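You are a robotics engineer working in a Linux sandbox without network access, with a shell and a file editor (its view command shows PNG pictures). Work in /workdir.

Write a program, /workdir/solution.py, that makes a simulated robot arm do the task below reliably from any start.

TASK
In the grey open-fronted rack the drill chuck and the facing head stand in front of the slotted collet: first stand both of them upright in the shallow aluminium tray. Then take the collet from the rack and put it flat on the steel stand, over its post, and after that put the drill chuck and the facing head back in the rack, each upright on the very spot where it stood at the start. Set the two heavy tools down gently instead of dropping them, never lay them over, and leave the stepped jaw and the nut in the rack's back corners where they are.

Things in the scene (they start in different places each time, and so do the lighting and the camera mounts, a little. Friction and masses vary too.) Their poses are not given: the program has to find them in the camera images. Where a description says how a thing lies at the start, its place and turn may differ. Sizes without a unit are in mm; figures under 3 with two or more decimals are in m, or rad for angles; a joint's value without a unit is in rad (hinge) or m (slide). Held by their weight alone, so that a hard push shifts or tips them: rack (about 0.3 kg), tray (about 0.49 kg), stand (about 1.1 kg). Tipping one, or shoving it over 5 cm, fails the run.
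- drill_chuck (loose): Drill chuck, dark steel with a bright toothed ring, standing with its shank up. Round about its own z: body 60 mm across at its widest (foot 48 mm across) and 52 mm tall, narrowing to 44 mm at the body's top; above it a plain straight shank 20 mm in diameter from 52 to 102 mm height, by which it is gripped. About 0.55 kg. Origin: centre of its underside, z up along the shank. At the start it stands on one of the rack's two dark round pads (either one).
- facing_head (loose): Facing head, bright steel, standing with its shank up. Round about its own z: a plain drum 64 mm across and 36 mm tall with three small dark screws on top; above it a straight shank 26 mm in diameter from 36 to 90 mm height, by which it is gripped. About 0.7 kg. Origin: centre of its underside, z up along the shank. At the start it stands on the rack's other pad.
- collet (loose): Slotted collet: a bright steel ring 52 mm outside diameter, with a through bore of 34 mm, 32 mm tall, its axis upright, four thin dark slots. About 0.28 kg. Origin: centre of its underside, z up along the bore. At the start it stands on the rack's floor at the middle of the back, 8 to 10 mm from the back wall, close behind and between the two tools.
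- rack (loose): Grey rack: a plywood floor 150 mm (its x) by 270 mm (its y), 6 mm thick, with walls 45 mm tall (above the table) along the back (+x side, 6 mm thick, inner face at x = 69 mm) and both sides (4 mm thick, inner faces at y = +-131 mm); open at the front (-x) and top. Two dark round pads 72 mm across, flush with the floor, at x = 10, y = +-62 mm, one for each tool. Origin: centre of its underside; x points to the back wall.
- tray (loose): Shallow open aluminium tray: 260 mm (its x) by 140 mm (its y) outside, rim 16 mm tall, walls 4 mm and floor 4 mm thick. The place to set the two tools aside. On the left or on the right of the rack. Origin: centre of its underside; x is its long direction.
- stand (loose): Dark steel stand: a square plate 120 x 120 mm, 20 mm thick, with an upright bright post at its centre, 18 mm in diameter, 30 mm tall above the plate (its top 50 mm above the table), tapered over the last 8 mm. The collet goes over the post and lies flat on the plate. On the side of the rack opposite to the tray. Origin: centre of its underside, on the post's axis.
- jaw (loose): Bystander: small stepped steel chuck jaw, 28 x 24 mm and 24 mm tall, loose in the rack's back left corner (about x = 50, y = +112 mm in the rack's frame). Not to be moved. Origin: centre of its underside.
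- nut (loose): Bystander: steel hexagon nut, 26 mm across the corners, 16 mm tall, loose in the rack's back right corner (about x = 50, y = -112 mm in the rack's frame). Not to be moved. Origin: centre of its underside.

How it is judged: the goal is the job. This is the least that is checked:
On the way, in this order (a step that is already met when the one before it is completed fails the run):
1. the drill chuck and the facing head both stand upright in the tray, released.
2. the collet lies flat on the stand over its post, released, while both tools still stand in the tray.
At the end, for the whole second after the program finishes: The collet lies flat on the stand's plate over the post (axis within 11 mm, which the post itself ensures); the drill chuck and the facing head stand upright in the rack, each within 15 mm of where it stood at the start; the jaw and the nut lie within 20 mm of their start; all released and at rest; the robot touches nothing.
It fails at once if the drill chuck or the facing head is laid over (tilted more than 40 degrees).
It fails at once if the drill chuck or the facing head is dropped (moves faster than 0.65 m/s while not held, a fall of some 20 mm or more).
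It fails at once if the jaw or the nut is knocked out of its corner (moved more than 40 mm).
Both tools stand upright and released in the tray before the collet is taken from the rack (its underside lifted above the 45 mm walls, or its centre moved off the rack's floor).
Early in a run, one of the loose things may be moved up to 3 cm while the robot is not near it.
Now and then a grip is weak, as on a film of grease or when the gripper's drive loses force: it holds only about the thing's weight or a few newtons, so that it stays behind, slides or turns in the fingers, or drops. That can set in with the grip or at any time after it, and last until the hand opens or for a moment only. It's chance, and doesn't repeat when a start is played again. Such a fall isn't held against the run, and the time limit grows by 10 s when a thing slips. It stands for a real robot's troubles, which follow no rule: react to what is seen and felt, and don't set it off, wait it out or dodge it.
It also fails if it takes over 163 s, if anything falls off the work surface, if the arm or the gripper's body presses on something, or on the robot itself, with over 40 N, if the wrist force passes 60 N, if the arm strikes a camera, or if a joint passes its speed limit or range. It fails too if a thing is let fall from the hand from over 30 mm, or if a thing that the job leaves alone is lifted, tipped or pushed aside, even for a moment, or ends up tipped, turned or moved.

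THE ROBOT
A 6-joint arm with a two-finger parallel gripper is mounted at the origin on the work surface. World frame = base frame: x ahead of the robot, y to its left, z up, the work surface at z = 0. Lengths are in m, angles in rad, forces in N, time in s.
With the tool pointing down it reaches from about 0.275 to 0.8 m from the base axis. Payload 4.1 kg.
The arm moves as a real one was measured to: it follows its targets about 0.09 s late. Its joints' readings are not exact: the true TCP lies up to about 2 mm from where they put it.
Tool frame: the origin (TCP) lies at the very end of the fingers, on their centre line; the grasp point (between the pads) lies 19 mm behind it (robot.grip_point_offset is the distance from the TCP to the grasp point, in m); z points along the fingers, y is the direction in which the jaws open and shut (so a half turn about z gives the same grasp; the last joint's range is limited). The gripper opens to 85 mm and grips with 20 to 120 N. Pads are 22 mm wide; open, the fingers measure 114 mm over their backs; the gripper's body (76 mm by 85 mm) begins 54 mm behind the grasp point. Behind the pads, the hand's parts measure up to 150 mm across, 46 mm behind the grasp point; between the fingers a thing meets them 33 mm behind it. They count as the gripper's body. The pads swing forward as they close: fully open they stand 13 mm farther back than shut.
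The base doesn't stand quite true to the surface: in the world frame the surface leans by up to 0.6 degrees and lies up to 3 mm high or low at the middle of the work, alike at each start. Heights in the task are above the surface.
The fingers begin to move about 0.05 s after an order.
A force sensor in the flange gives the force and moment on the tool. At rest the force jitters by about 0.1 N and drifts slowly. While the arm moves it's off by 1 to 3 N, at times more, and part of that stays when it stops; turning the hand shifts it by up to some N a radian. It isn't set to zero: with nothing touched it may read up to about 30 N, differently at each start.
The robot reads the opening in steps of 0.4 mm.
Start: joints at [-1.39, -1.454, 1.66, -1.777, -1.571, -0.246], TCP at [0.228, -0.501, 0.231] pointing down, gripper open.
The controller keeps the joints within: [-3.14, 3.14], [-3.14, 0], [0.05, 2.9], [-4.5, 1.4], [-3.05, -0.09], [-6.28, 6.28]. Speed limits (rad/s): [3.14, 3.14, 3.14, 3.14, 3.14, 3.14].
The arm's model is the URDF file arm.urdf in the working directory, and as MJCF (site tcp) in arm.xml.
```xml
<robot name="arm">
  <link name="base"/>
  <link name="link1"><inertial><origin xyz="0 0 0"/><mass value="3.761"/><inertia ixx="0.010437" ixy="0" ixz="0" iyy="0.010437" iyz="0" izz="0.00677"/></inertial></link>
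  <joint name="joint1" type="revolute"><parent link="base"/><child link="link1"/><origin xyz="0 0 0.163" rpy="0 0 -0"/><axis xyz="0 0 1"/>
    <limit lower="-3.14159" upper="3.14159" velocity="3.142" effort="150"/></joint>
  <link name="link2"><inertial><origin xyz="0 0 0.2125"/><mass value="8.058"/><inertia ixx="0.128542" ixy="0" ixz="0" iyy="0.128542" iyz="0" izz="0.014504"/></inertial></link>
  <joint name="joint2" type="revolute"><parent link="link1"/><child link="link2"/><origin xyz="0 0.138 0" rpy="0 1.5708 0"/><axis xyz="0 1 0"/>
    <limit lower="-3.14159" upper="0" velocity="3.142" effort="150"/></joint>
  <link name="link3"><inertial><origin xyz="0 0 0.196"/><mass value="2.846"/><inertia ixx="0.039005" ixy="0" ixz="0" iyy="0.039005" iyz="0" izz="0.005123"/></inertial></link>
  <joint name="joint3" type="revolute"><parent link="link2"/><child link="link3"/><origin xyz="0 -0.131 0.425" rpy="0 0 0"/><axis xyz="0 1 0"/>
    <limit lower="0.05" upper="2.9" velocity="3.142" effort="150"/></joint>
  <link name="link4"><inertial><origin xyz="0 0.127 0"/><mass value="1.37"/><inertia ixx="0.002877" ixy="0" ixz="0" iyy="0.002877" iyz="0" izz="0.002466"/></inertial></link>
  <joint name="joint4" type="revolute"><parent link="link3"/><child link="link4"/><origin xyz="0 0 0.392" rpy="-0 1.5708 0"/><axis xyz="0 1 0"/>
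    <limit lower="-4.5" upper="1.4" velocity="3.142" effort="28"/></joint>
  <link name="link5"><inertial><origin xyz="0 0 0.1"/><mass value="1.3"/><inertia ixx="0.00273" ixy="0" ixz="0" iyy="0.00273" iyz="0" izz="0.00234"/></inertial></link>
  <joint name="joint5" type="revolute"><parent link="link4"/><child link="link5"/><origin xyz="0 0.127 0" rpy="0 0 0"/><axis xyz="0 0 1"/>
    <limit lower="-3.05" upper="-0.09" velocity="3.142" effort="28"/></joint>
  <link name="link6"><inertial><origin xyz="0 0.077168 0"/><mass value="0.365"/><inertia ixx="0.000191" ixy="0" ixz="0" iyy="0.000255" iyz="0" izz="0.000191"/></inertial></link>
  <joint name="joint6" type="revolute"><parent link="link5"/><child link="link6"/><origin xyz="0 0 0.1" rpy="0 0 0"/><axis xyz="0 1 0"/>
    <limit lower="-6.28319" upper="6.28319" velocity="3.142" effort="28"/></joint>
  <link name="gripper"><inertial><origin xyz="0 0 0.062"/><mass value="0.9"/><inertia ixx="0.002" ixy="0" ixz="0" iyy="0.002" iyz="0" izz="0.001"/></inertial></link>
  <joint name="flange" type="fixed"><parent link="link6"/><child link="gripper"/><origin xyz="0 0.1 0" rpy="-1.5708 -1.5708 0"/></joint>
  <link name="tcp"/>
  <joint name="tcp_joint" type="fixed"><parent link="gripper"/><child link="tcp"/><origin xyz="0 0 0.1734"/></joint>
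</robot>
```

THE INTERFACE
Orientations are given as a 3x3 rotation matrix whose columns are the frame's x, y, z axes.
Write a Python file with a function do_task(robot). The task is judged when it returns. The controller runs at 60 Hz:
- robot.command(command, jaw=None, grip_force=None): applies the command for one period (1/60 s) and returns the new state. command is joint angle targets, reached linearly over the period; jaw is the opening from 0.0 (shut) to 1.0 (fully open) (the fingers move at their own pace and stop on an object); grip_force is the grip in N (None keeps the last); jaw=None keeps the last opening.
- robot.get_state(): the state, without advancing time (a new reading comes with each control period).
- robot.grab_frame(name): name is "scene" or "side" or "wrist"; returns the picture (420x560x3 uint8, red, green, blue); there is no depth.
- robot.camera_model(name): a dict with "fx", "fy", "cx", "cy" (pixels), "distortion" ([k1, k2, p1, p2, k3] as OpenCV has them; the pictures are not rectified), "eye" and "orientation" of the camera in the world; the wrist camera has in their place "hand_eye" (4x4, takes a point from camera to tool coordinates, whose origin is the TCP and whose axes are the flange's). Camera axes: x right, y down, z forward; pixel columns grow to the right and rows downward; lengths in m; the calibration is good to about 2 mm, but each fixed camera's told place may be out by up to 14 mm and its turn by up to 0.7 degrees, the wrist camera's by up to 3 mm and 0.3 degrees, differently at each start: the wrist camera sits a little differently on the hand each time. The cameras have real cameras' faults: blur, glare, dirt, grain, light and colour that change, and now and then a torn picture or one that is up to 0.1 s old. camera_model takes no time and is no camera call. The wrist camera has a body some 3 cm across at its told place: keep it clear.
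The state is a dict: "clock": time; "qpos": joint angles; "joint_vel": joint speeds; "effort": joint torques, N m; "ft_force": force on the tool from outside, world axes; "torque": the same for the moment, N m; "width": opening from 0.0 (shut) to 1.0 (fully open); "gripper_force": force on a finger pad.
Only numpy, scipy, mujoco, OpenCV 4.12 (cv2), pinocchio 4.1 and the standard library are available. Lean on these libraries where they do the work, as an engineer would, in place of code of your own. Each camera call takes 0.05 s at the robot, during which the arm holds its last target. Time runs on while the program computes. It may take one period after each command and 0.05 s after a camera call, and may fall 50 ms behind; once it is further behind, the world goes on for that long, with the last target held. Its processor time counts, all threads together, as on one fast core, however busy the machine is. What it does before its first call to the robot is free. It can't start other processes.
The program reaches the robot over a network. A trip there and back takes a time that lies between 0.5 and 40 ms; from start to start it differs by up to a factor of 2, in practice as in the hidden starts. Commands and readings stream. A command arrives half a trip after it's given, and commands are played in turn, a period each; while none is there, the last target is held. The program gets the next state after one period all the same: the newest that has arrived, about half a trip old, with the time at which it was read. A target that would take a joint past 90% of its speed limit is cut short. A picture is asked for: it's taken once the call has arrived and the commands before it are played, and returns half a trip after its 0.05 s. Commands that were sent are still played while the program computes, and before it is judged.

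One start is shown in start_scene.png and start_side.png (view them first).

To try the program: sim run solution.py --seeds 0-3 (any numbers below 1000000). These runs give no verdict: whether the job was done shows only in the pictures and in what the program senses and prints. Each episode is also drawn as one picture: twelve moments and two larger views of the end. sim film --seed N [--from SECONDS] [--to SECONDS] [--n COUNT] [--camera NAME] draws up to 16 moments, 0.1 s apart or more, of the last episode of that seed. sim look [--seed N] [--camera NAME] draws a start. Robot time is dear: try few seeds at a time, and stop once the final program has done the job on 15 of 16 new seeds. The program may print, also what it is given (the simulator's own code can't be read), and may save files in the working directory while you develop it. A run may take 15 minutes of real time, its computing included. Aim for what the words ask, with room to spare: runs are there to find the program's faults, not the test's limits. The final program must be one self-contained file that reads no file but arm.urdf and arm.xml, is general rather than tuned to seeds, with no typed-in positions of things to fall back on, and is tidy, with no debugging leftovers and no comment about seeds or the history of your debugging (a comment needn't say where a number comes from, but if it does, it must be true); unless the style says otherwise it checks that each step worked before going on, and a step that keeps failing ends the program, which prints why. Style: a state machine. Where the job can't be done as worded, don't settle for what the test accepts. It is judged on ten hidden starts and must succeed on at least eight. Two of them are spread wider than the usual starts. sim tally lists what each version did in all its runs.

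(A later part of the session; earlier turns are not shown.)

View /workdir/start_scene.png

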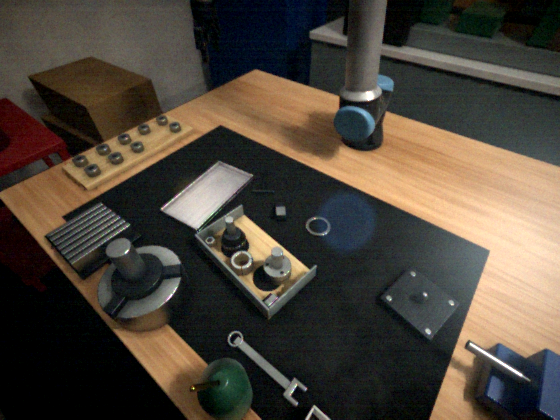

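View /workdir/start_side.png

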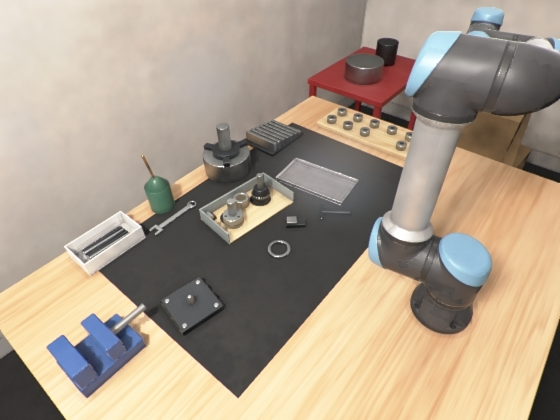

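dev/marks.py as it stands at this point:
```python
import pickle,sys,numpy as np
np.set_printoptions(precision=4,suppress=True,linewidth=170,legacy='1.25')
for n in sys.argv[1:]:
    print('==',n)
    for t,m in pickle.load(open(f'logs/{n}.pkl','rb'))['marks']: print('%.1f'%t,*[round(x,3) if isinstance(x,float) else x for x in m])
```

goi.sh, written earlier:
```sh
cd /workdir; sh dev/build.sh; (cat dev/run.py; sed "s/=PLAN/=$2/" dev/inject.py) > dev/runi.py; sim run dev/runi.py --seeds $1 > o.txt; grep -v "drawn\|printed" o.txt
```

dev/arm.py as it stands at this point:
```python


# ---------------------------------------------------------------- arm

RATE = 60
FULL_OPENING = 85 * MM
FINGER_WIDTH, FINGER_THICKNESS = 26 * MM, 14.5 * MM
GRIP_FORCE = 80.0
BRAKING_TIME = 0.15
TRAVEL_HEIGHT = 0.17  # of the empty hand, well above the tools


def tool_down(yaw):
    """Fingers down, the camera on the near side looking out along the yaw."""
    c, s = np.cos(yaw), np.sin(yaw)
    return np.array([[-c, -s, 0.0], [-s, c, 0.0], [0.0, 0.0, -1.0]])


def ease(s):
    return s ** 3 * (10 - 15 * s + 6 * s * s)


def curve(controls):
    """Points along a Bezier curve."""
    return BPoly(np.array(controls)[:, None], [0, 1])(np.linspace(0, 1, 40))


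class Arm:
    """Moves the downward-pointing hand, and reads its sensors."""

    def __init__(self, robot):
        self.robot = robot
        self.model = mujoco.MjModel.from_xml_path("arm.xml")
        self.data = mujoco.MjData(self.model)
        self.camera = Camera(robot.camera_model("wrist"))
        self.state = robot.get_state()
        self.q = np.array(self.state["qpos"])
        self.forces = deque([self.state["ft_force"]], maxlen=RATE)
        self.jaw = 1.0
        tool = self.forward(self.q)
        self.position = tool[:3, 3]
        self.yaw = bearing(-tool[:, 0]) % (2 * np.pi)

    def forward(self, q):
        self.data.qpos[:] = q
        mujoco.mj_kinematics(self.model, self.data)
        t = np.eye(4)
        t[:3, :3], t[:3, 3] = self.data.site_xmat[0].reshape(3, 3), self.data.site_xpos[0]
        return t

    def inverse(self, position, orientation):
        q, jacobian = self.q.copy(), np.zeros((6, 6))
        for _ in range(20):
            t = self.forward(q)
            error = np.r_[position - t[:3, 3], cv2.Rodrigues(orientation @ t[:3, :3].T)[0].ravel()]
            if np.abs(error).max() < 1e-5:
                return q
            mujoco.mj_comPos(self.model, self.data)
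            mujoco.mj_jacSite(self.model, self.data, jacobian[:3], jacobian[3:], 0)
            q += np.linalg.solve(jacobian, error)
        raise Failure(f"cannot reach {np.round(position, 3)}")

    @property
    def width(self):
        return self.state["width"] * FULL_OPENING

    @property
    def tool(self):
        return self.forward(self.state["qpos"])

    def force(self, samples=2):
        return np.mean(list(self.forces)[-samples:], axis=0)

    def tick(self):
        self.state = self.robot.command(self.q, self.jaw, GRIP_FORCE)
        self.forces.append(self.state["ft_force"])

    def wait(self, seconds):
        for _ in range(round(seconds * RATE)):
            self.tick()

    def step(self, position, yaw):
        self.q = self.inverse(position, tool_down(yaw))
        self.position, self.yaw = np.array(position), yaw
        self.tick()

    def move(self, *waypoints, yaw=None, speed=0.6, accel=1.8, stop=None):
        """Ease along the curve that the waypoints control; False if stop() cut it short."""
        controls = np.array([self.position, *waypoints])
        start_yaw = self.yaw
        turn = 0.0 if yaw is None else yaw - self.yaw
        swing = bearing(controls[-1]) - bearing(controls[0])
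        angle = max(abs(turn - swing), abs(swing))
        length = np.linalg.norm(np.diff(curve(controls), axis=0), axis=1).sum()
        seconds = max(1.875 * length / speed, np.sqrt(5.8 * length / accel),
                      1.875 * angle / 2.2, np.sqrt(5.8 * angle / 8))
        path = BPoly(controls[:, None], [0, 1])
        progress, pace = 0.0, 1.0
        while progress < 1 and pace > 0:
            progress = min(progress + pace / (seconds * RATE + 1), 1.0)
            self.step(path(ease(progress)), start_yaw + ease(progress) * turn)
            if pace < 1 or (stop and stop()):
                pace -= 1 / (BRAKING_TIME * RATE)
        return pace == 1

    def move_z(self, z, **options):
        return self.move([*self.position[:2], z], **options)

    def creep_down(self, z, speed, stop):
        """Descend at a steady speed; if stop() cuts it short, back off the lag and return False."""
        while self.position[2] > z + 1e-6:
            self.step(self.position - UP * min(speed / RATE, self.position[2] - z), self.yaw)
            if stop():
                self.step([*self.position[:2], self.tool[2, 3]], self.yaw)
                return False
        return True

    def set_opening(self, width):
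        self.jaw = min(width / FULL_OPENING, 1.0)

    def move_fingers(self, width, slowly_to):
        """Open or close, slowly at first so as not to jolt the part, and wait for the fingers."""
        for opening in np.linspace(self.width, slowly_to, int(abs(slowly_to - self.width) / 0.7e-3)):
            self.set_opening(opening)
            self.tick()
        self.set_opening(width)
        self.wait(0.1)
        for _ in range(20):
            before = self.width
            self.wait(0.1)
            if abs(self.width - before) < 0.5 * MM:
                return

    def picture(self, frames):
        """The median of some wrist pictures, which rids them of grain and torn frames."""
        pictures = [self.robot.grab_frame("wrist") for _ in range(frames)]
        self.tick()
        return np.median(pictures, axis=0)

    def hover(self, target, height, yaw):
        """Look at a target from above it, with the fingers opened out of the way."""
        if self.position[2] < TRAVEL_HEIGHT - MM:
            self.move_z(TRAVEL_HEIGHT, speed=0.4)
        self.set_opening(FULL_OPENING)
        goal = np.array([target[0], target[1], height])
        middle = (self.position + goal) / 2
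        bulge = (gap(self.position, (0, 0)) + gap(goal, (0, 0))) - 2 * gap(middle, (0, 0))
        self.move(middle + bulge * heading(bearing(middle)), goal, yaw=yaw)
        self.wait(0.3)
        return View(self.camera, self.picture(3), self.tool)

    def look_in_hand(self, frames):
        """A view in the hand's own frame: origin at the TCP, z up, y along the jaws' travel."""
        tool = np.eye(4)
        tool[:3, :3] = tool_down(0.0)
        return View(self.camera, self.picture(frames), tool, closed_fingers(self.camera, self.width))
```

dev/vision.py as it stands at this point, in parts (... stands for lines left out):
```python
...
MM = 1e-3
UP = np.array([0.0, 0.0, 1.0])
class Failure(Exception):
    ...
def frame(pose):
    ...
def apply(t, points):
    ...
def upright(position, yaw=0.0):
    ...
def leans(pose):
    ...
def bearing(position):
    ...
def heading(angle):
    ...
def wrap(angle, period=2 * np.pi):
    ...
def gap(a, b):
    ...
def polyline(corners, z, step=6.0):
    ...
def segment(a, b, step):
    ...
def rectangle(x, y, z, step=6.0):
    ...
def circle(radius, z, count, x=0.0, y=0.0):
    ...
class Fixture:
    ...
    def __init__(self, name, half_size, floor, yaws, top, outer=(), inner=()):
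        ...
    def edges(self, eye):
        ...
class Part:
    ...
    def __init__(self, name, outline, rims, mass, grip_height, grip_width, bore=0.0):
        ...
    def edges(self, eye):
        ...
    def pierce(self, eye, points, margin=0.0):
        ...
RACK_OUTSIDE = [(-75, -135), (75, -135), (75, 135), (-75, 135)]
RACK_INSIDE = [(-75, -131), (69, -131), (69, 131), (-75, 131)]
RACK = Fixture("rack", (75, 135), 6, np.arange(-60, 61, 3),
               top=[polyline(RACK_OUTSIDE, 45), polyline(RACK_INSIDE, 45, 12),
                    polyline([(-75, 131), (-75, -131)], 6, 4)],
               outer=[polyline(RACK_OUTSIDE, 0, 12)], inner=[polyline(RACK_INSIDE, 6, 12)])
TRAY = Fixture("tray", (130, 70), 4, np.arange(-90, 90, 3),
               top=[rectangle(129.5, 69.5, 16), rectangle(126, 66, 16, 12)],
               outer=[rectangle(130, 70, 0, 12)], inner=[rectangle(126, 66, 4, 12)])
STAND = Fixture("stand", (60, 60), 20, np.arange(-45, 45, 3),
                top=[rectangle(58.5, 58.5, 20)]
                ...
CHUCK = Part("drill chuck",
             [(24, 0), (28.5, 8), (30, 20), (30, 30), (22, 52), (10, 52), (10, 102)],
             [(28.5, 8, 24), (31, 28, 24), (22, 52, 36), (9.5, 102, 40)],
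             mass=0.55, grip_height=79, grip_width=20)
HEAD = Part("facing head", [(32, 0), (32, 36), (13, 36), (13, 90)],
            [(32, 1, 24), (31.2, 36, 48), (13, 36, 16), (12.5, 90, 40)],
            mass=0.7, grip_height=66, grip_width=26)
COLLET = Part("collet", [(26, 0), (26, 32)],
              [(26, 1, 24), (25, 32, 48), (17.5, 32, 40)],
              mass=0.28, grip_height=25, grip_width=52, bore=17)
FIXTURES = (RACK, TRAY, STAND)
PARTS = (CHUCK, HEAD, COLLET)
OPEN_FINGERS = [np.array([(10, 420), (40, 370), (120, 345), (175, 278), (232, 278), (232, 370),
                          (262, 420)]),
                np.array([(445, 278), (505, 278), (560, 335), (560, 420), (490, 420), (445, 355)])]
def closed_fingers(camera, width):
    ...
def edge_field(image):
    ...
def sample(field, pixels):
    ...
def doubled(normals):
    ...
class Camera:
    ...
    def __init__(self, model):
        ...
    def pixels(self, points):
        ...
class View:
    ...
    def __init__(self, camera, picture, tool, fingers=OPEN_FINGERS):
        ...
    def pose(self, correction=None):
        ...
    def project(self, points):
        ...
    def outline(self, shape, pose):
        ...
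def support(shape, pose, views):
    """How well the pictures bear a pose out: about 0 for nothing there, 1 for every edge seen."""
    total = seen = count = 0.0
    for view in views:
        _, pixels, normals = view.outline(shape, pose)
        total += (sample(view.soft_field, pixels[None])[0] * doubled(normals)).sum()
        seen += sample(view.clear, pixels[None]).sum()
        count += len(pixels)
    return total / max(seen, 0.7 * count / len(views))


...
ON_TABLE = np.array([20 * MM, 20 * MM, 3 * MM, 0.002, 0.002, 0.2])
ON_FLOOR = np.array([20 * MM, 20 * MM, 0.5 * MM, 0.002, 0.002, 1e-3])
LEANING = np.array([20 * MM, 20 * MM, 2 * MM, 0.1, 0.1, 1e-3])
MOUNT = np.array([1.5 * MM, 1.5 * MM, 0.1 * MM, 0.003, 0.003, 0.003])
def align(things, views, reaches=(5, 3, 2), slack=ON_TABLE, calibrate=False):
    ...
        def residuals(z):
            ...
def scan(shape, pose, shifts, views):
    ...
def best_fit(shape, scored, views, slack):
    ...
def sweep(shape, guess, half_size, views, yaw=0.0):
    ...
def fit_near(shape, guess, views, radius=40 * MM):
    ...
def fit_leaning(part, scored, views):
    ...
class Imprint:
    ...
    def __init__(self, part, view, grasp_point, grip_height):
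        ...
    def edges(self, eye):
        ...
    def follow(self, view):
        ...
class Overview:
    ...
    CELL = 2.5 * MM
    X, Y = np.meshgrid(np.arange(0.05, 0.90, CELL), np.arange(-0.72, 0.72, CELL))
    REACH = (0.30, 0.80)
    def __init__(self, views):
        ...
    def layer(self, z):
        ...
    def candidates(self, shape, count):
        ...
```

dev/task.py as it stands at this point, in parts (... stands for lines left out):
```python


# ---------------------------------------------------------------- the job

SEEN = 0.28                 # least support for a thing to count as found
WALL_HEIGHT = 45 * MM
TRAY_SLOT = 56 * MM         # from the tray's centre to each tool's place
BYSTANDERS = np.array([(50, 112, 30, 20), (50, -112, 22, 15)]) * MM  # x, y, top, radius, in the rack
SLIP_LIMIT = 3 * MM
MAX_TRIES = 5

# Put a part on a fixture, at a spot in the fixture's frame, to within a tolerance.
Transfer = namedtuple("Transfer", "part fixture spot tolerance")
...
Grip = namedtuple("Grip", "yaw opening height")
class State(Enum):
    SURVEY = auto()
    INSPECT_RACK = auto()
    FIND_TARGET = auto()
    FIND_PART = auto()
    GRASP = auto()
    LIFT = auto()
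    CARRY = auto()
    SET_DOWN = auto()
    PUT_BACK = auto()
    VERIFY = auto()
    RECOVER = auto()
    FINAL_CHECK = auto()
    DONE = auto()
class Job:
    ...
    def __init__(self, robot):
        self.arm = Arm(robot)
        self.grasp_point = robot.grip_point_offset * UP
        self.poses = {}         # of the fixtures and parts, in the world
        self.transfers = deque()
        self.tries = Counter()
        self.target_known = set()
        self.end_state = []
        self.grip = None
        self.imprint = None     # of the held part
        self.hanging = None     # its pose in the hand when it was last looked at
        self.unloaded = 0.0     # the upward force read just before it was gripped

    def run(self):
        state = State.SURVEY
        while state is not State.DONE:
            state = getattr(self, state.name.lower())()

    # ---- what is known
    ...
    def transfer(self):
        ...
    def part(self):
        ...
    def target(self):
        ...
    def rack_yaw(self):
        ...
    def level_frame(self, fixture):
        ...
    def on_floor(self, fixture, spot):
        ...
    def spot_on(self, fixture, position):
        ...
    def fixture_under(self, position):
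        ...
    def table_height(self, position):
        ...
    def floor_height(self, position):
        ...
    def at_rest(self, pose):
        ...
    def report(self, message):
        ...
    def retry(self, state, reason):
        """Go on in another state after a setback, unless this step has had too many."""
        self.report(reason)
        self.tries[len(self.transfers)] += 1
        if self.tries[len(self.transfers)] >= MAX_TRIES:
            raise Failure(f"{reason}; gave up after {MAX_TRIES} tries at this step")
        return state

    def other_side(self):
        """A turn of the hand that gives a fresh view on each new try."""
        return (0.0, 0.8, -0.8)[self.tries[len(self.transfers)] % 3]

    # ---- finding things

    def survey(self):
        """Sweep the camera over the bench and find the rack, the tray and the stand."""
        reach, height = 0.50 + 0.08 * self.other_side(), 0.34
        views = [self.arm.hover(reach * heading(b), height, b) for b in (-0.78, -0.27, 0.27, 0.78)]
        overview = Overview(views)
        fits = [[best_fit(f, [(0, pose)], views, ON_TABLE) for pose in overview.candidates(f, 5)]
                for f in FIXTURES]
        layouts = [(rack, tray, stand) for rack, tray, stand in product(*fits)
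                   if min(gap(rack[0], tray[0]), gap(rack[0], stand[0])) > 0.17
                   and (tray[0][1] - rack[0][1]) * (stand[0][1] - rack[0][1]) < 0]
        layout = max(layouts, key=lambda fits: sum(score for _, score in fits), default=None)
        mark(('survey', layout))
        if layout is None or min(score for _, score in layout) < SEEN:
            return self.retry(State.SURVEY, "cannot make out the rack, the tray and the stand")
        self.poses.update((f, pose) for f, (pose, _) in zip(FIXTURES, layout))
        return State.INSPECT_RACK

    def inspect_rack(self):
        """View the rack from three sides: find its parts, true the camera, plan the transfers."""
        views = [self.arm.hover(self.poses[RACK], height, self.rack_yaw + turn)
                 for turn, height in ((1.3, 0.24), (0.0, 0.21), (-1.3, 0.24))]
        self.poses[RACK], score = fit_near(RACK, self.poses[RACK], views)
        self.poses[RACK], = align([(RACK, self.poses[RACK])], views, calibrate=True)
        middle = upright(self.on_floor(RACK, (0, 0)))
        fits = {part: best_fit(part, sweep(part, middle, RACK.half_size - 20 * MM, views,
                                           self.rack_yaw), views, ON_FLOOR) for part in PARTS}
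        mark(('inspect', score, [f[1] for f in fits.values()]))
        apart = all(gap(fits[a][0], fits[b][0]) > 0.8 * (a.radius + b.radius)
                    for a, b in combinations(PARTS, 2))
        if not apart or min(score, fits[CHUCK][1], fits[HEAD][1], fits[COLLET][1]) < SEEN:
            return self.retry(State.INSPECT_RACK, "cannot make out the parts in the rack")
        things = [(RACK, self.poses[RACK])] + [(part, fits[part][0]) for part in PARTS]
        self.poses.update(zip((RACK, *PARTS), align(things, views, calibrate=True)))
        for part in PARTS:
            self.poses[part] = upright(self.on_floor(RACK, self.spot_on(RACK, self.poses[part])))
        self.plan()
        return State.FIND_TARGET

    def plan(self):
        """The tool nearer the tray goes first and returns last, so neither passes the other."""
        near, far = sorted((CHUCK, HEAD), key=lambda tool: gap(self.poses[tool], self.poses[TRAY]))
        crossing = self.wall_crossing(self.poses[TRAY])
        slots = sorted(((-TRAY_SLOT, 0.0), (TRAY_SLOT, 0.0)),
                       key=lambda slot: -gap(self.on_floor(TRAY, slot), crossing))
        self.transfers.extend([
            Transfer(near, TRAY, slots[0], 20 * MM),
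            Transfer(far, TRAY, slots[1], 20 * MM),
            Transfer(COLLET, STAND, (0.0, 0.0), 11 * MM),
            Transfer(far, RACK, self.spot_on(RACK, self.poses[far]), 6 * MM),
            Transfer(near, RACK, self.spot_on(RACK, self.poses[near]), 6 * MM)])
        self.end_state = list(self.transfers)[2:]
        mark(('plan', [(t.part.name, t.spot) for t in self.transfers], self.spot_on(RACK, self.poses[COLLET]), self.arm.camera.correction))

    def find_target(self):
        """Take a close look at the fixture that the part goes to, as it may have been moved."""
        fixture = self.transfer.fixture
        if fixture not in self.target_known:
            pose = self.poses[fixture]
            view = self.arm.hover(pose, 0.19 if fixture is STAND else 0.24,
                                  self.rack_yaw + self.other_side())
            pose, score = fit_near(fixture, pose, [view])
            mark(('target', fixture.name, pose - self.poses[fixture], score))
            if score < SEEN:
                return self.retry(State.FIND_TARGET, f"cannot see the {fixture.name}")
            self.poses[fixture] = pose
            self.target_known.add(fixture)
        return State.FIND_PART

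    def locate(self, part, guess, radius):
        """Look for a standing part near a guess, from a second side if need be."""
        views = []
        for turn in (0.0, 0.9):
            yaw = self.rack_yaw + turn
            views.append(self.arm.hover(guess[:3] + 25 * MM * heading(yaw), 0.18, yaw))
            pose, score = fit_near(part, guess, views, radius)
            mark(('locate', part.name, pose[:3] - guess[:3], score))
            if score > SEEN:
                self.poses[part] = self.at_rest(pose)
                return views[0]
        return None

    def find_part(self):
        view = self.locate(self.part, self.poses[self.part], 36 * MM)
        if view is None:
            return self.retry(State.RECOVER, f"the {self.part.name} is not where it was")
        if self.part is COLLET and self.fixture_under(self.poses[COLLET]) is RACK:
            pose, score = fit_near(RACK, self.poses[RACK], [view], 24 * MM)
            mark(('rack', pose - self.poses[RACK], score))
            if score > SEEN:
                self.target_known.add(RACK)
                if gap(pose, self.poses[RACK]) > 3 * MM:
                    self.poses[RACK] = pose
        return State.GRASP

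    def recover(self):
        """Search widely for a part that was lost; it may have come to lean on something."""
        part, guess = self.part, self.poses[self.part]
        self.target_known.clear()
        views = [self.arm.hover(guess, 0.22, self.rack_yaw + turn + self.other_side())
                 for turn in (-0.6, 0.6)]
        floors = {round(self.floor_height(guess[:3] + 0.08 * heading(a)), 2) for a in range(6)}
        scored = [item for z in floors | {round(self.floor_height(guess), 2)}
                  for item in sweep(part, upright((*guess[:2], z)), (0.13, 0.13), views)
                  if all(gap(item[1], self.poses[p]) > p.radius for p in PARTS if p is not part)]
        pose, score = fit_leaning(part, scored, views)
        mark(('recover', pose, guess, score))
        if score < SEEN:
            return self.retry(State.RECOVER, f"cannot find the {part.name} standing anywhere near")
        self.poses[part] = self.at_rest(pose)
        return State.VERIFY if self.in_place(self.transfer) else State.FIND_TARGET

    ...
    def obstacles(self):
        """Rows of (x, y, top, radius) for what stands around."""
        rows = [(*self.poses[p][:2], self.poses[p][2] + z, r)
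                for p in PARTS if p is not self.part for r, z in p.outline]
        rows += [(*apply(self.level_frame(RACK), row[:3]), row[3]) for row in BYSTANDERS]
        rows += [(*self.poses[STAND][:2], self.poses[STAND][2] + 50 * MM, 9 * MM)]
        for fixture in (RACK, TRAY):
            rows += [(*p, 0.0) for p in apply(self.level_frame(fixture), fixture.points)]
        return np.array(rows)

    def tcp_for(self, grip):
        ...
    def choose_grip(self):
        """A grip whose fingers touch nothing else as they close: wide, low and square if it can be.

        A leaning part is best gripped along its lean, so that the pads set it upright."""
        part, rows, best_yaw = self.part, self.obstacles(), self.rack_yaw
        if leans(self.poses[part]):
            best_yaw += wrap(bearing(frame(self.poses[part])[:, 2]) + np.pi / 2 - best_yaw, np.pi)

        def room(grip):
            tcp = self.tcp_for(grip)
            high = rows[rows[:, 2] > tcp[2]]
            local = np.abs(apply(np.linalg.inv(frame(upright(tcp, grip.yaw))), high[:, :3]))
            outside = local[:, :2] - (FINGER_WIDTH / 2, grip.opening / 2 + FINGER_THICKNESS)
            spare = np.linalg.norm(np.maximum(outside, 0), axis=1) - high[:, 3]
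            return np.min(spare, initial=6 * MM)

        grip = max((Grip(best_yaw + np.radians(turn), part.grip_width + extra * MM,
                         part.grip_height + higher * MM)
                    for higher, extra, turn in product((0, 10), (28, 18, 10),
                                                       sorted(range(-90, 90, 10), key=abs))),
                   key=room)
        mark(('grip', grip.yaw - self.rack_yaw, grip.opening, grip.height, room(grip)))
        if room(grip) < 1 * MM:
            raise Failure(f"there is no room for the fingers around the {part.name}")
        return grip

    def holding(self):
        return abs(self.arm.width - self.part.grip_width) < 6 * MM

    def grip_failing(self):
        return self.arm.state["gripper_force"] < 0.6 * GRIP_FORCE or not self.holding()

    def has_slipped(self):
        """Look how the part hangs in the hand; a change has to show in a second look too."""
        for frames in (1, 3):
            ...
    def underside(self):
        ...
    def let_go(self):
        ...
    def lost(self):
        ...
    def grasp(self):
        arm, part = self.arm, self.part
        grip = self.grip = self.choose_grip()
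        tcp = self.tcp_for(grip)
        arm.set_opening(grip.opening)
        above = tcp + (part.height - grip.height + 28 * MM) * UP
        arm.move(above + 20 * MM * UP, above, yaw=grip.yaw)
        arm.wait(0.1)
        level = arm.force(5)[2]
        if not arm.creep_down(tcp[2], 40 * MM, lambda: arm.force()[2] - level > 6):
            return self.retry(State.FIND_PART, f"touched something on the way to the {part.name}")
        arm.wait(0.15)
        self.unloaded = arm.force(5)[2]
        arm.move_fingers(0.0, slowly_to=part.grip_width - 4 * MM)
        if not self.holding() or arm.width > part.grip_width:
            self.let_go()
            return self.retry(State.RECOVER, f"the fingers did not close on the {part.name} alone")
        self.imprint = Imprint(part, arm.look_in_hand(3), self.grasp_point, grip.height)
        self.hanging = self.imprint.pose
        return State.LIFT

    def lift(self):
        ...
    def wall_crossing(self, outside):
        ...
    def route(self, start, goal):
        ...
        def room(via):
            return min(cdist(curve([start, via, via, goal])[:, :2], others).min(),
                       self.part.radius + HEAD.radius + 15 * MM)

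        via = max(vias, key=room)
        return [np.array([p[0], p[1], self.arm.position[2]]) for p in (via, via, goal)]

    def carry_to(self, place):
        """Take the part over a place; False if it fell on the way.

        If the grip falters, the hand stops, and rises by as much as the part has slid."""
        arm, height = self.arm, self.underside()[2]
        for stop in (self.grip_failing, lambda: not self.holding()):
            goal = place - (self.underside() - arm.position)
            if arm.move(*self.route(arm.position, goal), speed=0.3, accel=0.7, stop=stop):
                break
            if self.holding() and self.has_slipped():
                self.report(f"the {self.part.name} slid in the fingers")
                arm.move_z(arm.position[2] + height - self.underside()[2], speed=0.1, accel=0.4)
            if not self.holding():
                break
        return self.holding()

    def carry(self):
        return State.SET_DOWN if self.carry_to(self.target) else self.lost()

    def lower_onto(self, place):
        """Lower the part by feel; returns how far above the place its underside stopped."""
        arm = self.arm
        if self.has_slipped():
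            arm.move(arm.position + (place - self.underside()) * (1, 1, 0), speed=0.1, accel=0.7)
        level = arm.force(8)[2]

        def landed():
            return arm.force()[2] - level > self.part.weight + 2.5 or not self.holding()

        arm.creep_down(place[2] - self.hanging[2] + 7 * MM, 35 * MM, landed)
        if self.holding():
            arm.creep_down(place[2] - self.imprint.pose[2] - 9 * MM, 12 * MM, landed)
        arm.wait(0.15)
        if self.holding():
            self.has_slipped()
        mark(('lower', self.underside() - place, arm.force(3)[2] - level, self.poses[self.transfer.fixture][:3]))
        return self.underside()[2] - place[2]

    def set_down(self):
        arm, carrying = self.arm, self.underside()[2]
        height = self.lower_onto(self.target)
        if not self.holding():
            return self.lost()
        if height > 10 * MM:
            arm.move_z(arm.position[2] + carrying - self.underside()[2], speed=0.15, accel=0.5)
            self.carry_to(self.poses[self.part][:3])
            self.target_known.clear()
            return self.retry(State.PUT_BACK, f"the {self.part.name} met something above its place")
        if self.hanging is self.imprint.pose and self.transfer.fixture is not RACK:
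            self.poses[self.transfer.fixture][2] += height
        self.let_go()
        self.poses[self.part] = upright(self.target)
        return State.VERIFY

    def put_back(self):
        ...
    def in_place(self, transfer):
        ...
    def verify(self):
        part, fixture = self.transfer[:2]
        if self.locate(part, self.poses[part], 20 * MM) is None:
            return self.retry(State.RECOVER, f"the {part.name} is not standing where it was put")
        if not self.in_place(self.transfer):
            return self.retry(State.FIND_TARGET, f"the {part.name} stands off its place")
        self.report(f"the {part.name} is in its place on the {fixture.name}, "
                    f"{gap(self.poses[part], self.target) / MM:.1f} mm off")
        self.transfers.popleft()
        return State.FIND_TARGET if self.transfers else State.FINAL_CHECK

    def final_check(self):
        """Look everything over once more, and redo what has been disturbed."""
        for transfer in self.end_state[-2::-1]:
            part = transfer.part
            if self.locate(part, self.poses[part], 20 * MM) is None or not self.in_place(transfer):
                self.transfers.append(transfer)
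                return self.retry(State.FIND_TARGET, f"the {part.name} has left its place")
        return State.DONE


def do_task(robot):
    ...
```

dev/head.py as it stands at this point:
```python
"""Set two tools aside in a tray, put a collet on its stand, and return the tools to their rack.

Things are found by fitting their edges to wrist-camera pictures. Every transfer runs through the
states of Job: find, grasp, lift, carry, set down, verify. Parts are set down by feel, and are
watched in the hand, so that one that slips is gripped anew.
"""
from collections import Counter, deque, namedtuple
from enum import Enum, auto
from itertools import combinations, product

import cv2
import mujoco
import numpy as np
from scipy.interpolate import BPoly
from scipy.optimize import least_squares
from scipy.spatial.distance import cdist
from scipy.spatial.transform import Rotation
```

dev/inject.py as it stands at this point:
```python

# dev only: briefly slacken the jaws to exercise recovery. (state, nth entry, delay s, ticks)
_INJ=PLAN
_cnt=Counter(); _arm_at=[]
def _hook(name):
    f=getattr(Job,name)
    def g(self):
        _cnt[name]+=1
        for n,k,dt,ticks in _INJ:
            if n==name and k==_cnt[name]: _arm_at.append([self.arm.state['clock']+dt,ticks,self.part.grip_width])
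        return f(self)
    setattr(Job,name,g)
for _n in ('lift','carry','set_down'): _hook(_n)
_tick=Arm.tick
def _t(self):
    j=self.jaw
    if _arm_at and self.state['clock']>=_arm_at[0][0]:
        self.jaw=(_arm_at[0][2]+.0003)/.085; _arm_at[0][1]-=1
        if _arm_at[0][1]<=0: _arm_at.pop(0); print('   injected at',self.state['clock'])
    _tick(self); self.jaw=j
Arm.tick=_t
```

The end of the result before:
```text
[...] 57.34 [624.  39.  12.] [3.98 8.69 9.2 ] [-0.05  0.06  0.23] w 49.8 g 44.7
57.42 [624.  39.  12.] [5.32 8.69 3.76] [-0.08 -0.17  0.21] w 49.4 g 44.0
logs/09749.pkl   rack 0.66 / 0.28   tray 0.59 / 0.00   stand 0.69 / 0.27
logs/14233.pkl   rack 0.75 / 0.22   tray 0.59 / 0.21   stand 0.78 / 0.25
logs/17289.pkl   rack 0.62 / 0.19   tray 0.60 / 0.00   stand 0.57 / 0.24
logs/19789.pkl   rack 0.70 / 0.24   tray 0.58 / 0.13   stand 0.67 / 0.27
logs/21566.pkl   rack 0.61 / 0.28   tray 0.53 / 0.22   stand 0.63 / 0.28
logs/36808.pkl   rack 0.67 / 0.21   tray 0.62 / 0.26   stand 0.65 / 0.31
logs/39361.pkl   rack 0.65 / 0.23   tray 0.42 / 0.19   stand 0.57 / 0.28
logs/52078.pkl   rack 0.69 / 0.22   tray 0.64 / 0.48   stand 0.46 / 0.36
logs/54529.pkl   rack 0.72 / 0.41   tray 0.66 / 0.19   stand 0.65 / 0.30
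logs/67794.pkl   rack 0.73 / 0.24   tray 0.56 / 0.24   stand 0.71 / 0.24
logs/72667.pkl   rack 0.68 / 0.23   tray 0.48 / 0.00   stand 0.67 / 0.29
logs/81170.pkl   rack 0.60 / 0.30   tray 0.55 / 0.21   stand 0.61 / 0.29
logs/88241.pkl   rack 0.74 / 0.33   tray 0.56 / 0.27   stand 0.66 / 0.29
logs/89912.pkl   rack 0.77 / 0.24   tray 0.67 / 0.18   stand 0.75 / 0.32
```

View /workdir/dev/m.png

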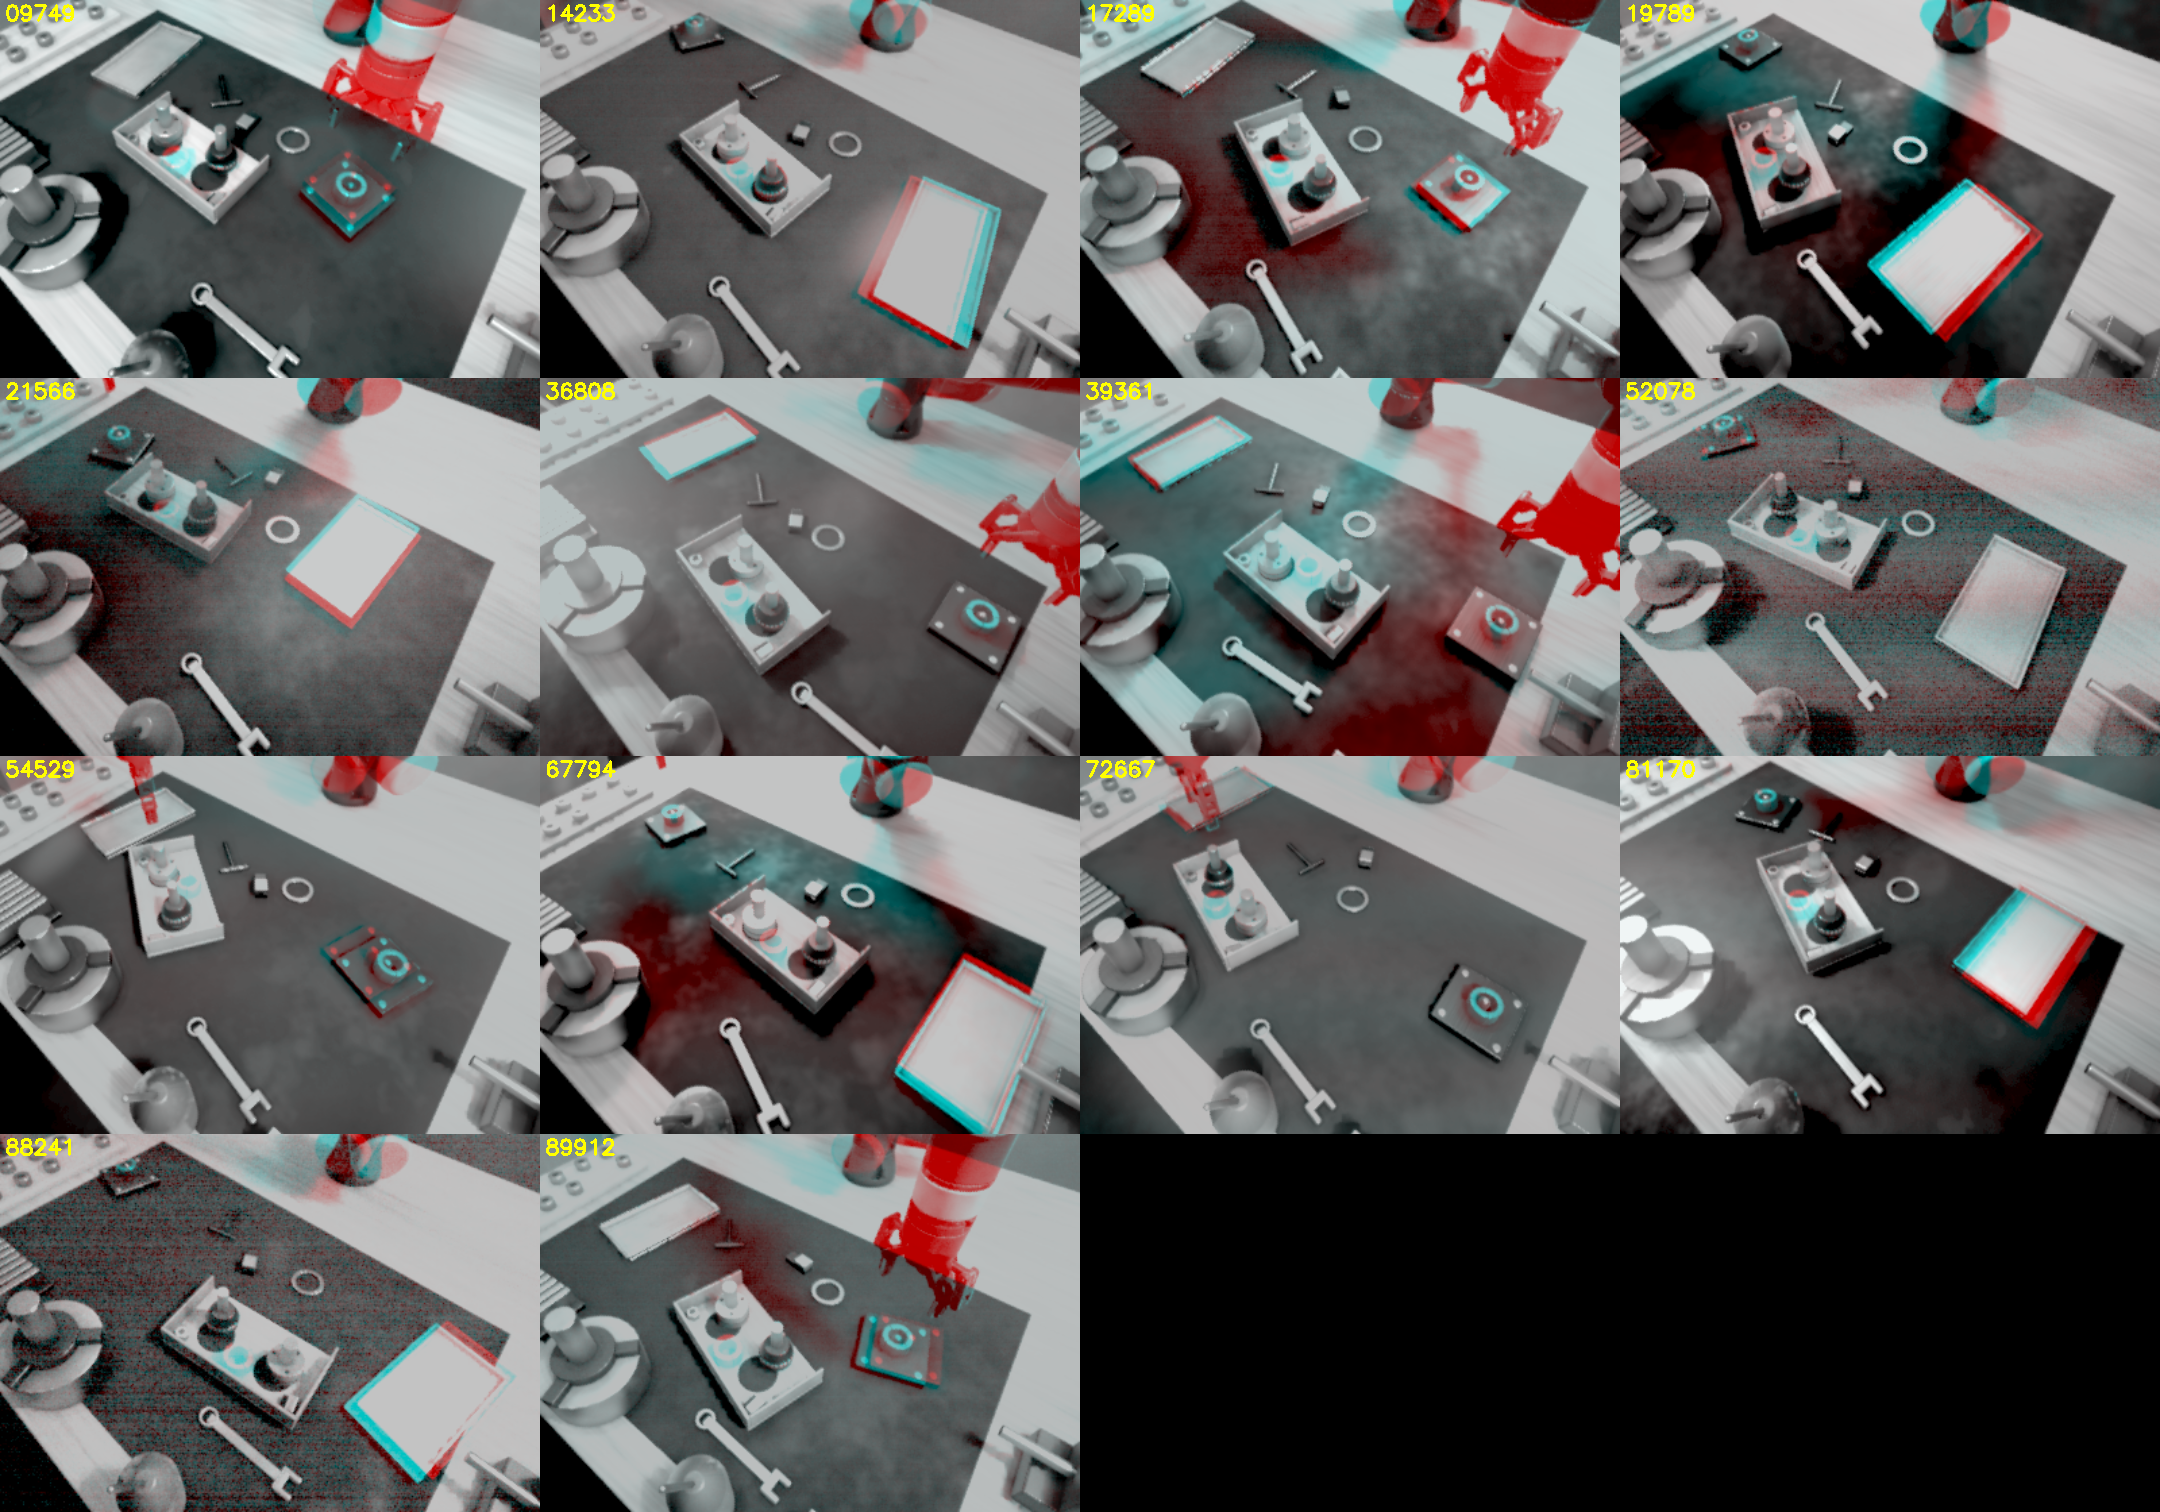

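```bash
cd /workdir; python3 - <<'E'
s=open('dev/arm.py').read()
s=s.replace("        self.position, self.yaw = np.array(position), yaw\n","        self.velocity = (position - self.position) * RATE\n        self.position, self.yaw = np.array(position), yaw\n")
s=s.replace("        self.position = tool[:3, 3]\n","        self.position, self.velocity = tool[:3, 3], np.zeros(3)\n")
s=s.replace("/ 0.7e-3)):","/ FINGER_STEP)):").replace("GRIP_FORCE = 80.0\n","FINGER_STEP = 0.7 * MM  # per period, when the fingers move slowly\nGRIP_FORCE = 80.0\n")
open('dev/arm.py','w').write(s)
s=open('dev/vision.py').read()
s=s.replace("max(seen, 0.7 * count / len(views))","max(seen, 0.85 * count / len(views))")
open('dev/vision.py','w').write(s)
s=open('dev/task.py').read()
s=s.replace("SEEN = 0.28                 # least support for a thing to count as found\n","SEEN = 0.28                 # least support for a thing to count as found\nCONFIRMED = 0.45            # and for a fixture seen from close by\n")
s=s.replace('''        while state is not State.DONE:
''','''        while state is not State.DONE:
            if self.setbacks >= MAX_TRIES and state is not State.PUT_BACK:
                raise Failure(f"{self.last_setback}; gave up after {MAX_TRIES} tries at this step")
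''')
s=s.replace("        self.tries = Counter()\n","        self.setbacks, self.last_setback = 0, None  # in the present transfer\n        self.redone = set()     # parts that the final check sent back\n")
a=s.index('        """Go on in another state after'); b=s.index("    # ---- finding things")
s=s[:a]+'''        """Note a setback and go on in another state."""
        self.report(reason)
        self.setbacks, self.last_setback = self.setbacks + 1, reason
        return state

    def other_side(self):
        """A turn of the hand that gives a fresh view on each new try."""
        return (0.0, 0.8, -0.8)[self.setbacks % 3]

'''+s[b:]
s=s.replace('''        self.poses.update((f, pose) for f, (pose, _) in zip(FIXTURES, layout))
        return State.INSPECT_RACK
''','''        self.poses.update((f, pose) for f, (pose, _) in zip(FIXTURES, layout)
                          if f not in self.target_known)
        return State.INSPECT_RACK if self.grip is None else State.FIND_TARGET
''')
s=s.replace('''        apart = all(''','''        if score < SEEN:
            return self.retry(State.SURVEY, "the rack is not where it seemed to be")
        apart = all(''').replace("min(score, fits[CHUCK][1], fits[HEAD][1], fits[COLLET][1]) < SEEN","min(fit[1] for fit in fits.values()) < SEEN")
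s=s.replace("self.transfers.extend([","self.transfers = deque([")
s=s.replace('''            if score < SEEN:
                return self.retry(State.FIND_TARGET, f"cannot see the {fixture.name}")''','''            if score < CONFIRMED:
                return self.retry(State.SURVEY if self.setbacks % 2 else State.FIND_TARGET,
                                  f"cannot see the {fixture.name} clearly")''')
s=s.replace("[view], 24 * MM)","[view])").replace("            if score > SEEN:\n                self.target_known","            if score > CONFIRMED:\n                self.target_known")
s=s.replace("for fixture in (RACK, TRAY):\n            rows","for fixture in FIXTURES:\n            rows")
s=s.replace("Grip(best_yaw + np.radians(turn), part.grip_width","Grip(wrap(best_yaw + np.radians(turn), np.pi), part.grip_width")
s=s.replace("< 0.6 * GRIP_FORCE","< 0.8 * GRIP_FORCE")
a=s.index("    def carry_to"); b=s.index("    def lower_onto")
s=s[:a]+'''    def carry_to(self, place, stop):
        goal = place - (self.underside() - self.arm.position)
        return self.arm.move(*self.route(self.arm.position, goal), speed=0.3, accel=0.7, stop=stop)

    def carry(self):
        """Take the part over its place. If the grip falters, stop where a fall does no harm."""
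        arm, height, rows = self.arm, self.underside()[2], self.obstacles()

        def clear_at(position):
            spare = cdist(rows[:, :2], [position[:2]])[:, 0] - rows[:, 3]
            return spare.min() > self.part.radius + 5 * MM

        def should_stop():
            return self.dropped() or (self.grip_failing()
                                      and clear_at(arm.position + arm.velocity * BRAKING_TIME / 2))

        if not self.carry_to(self.target, should_stop) and self.holding():
            if self.fixture_under(arm.position) in (RACK, TRAY) and clear_at(arm.position):
                self.poses[self.part] = self.at_rest(upright(arm.position))
                return self.retry(State.PUT_BACK, f"the grip on the {self.part.name} falters")
            self.report(f"the grip on the {self.part.name} falters, with nowhere to set it down")
            if self.has_slipped() and self.holding():
                arm.move_z(arm.position[2] + height - self.underside()[2], speed=0.1, accel=0.4)
            if self.holding():
                self.carry_to(self.target, self.dropped)
        return State.SET_DOWN if self.holding() else self.lost()

'''+s[b:]
s=s.replace("            self.carry_to(self.poses[self.part][:3])\n","            self.carry_to(self.poses[self.part][:3], self.dropped)\n")
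s=s.replace('''    def grip_failing''','''    def dropped(self):
        return not self.holding()

    def grip_failing''').replace("or not self.holding()\n","or self.dropped()\n").replace("        if not self.holding():\n","        if self.dropped():\n").replace("if not self.holding() or arm.width","if self.dropped() or arm.width")
s=s.replace("        self.transfers.popleft()\n","        self.transfers.popleft()\n        self.setbacks = 0\n")
s=s.replace('''                self.transfers.append(transfer)
''','''                if part in self.redone:
                    raise Failure(f"the {part.name} does not stay in its place")
                self.redone.add(part)
                self.transfers.append(transfer)
''')
open('dev/task.py','w').write(s)
s=open('dev/head.py').read().replace("Counter, ",""); open('dev/head.py','w').write(s)
s=open('dev/inject.py').read()
s=s.replace("_INJ=PLAN","from collections import Counter\n_INJ=PLAN").replace('''    j=self.jaw
    if _arm_at and''','''    j=self.jaw
    if _arm_at and _arm_at[0][1]<0:
        if self.state['clock']>=_arm_at[0][0]:
            if self.jaw>0: _arm_at.pop(0)
            else:
                self.state=self.robot.command(self.q,self.jaw,35.); self.forces.append(self.state['ft_force']); return
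    elif _arm_at and''')
open('dev/inject.py','w').write(s)
E
python3 - <<'E'
import pickle,glob,numpy as np
for f in sorted(glob.glob('/workdir/logs/*.pkl')):
    S=np.array(pickle.load(open(f,'rb'))['st']); g=S[:,14]; on=np.convolve(g>5,np.ones(21),'same')>20.5
    print(f[-9:-4],g[on].min().round(1),end='; ')
E
sh dev/goi.sh 16 "[('carry',1,0.3,-1),('carry',2,1.5,30),('carry',4,1.0,-1)]"; python3 dev/marks.py $(grep LOG o.txt | awk '{print $2}') | grep -v "force\|follow.*\[ *-*0\. *-*0\. *-*0\.\]"
```

```text
09749 77.9; 14233 77.9; 17289 43.5; 19789 77.9; 21566 77.8; 36808 77.9; 39361 77.9; 52078 77.9; 54529 78.0; 67794 30.9; 72667 77.9; 81170 77.8; 88241 77.9; 89912 77.9; seed 16: ran (60.38 s, 7.94 s of it while the program computed)
  peaks (forces smoothed over 0.04 s; joint_speed as a share of its limit): {'wrist_N': 9.52, 'joint_speed': 0.69}
    [ 33.5 s] the facing head is in its place on the tray, 0.3 mm off
    [ 42.0 s] the grip on the drill chuck falters, with nowhere to set it down
       injected at 42.3667
    [ 43.6 s] the drill chuck slipped out of the fingers
    [ 46.4 s] cannot find the drill chuck standing anywhere near
    [ 51.6 s] cannot find the drill chuck standing anywhere near
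    [ 54.9 s] cannot find the drill chuck standing anywhere near
    [ 58.3 s] cannot find the drill chuck standing anywhere near
    [ 58.3 s] stopped: cannot find the drill chuck standing anywhere near; gave up after 5 tries at this step
    LOG 54996
1 run
== 54996
7.6 survey ((array([ 0.5909, -0.0514,  0.0027, -0.0011, -0.0022, -0.0135]), 0.7102437244310503), (array([ 0.3807, -0.3447,  0.001 , -0.0011,  0.0005,  0.1574]), 0.5159294990751669), (array([ 0.49  ,  0.3408,  0.0022,  0.0016, -0.0008,  0.202 ]), 0.635199369398903))
16.2 inspect 0.662 [0.5678099882781068, 0.5078874223069194, 0.5440276987506117]
16.2 plan [('facing head', (-0.056, 0.0)), ('drill chuck', (0.056, 0.0)), ('collet', (0.0, 0.0)), ('drill chuck', array([-0.0274,  0.053 ])), ('facing head', array([-0.0052, -0.0641]))] [0.0334 0.0005] [ 0.0002 -0.0018  0.      0.0023 -0.0014 -0.0007]
20.0 target tray [-0.0028  0.0021 -0.0012 -0.      0.0003 -0.0105] 0.732
21.7 locate facing head [ 0.0004 -0.0001 -0.0003] 0.566
21.7 grip -0.0 0.054 0.066 0.006
31.6 lower [ 0.      0.     -0.0006] 10.875 [ 0.3779 -0.3426 -0.0009]
33.5 locate facing head [-0.0002 -0.0002 -0.0001] 0.415
35.4 locate drill chuck [0.0005 0.0006 0.0003] 0.619
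35.4 grip -0.0 0.048 0.079 0.006
42.1 follow 0.15 [-0.0074 -0.0448  0.06  ]
42.3 follow 0.145 [ 0.     -0.0045  0.    ]
46.4 recover [ 0.4451 -0.3458  0.0053  0.025  -0.1383  0.    ] [ 0.4523 -0.3096  0.0031  0.      0.      0.    ] 0.225
51.6 recover [ 0.4423 -0.3268  0.0023  0.0138  0.1267 -0.    ] [ 0.4523 -0.3096  0.0031  0.      0.      0.    ] 0.209
54.9 recover [ 0.4372 -0.3447  0.003   0.0086 -0.009  -0.    ] [ 0.4523 -0.3096  0.0031  0.      0.      0.    ] 0.23
58.3 recover [ 0.445  -0.3458  0.005   0.0236 -0.1385  0.    ] [ 0.4523 -0.3096  0.0031  0.      0.      0.    ] 0.221
```

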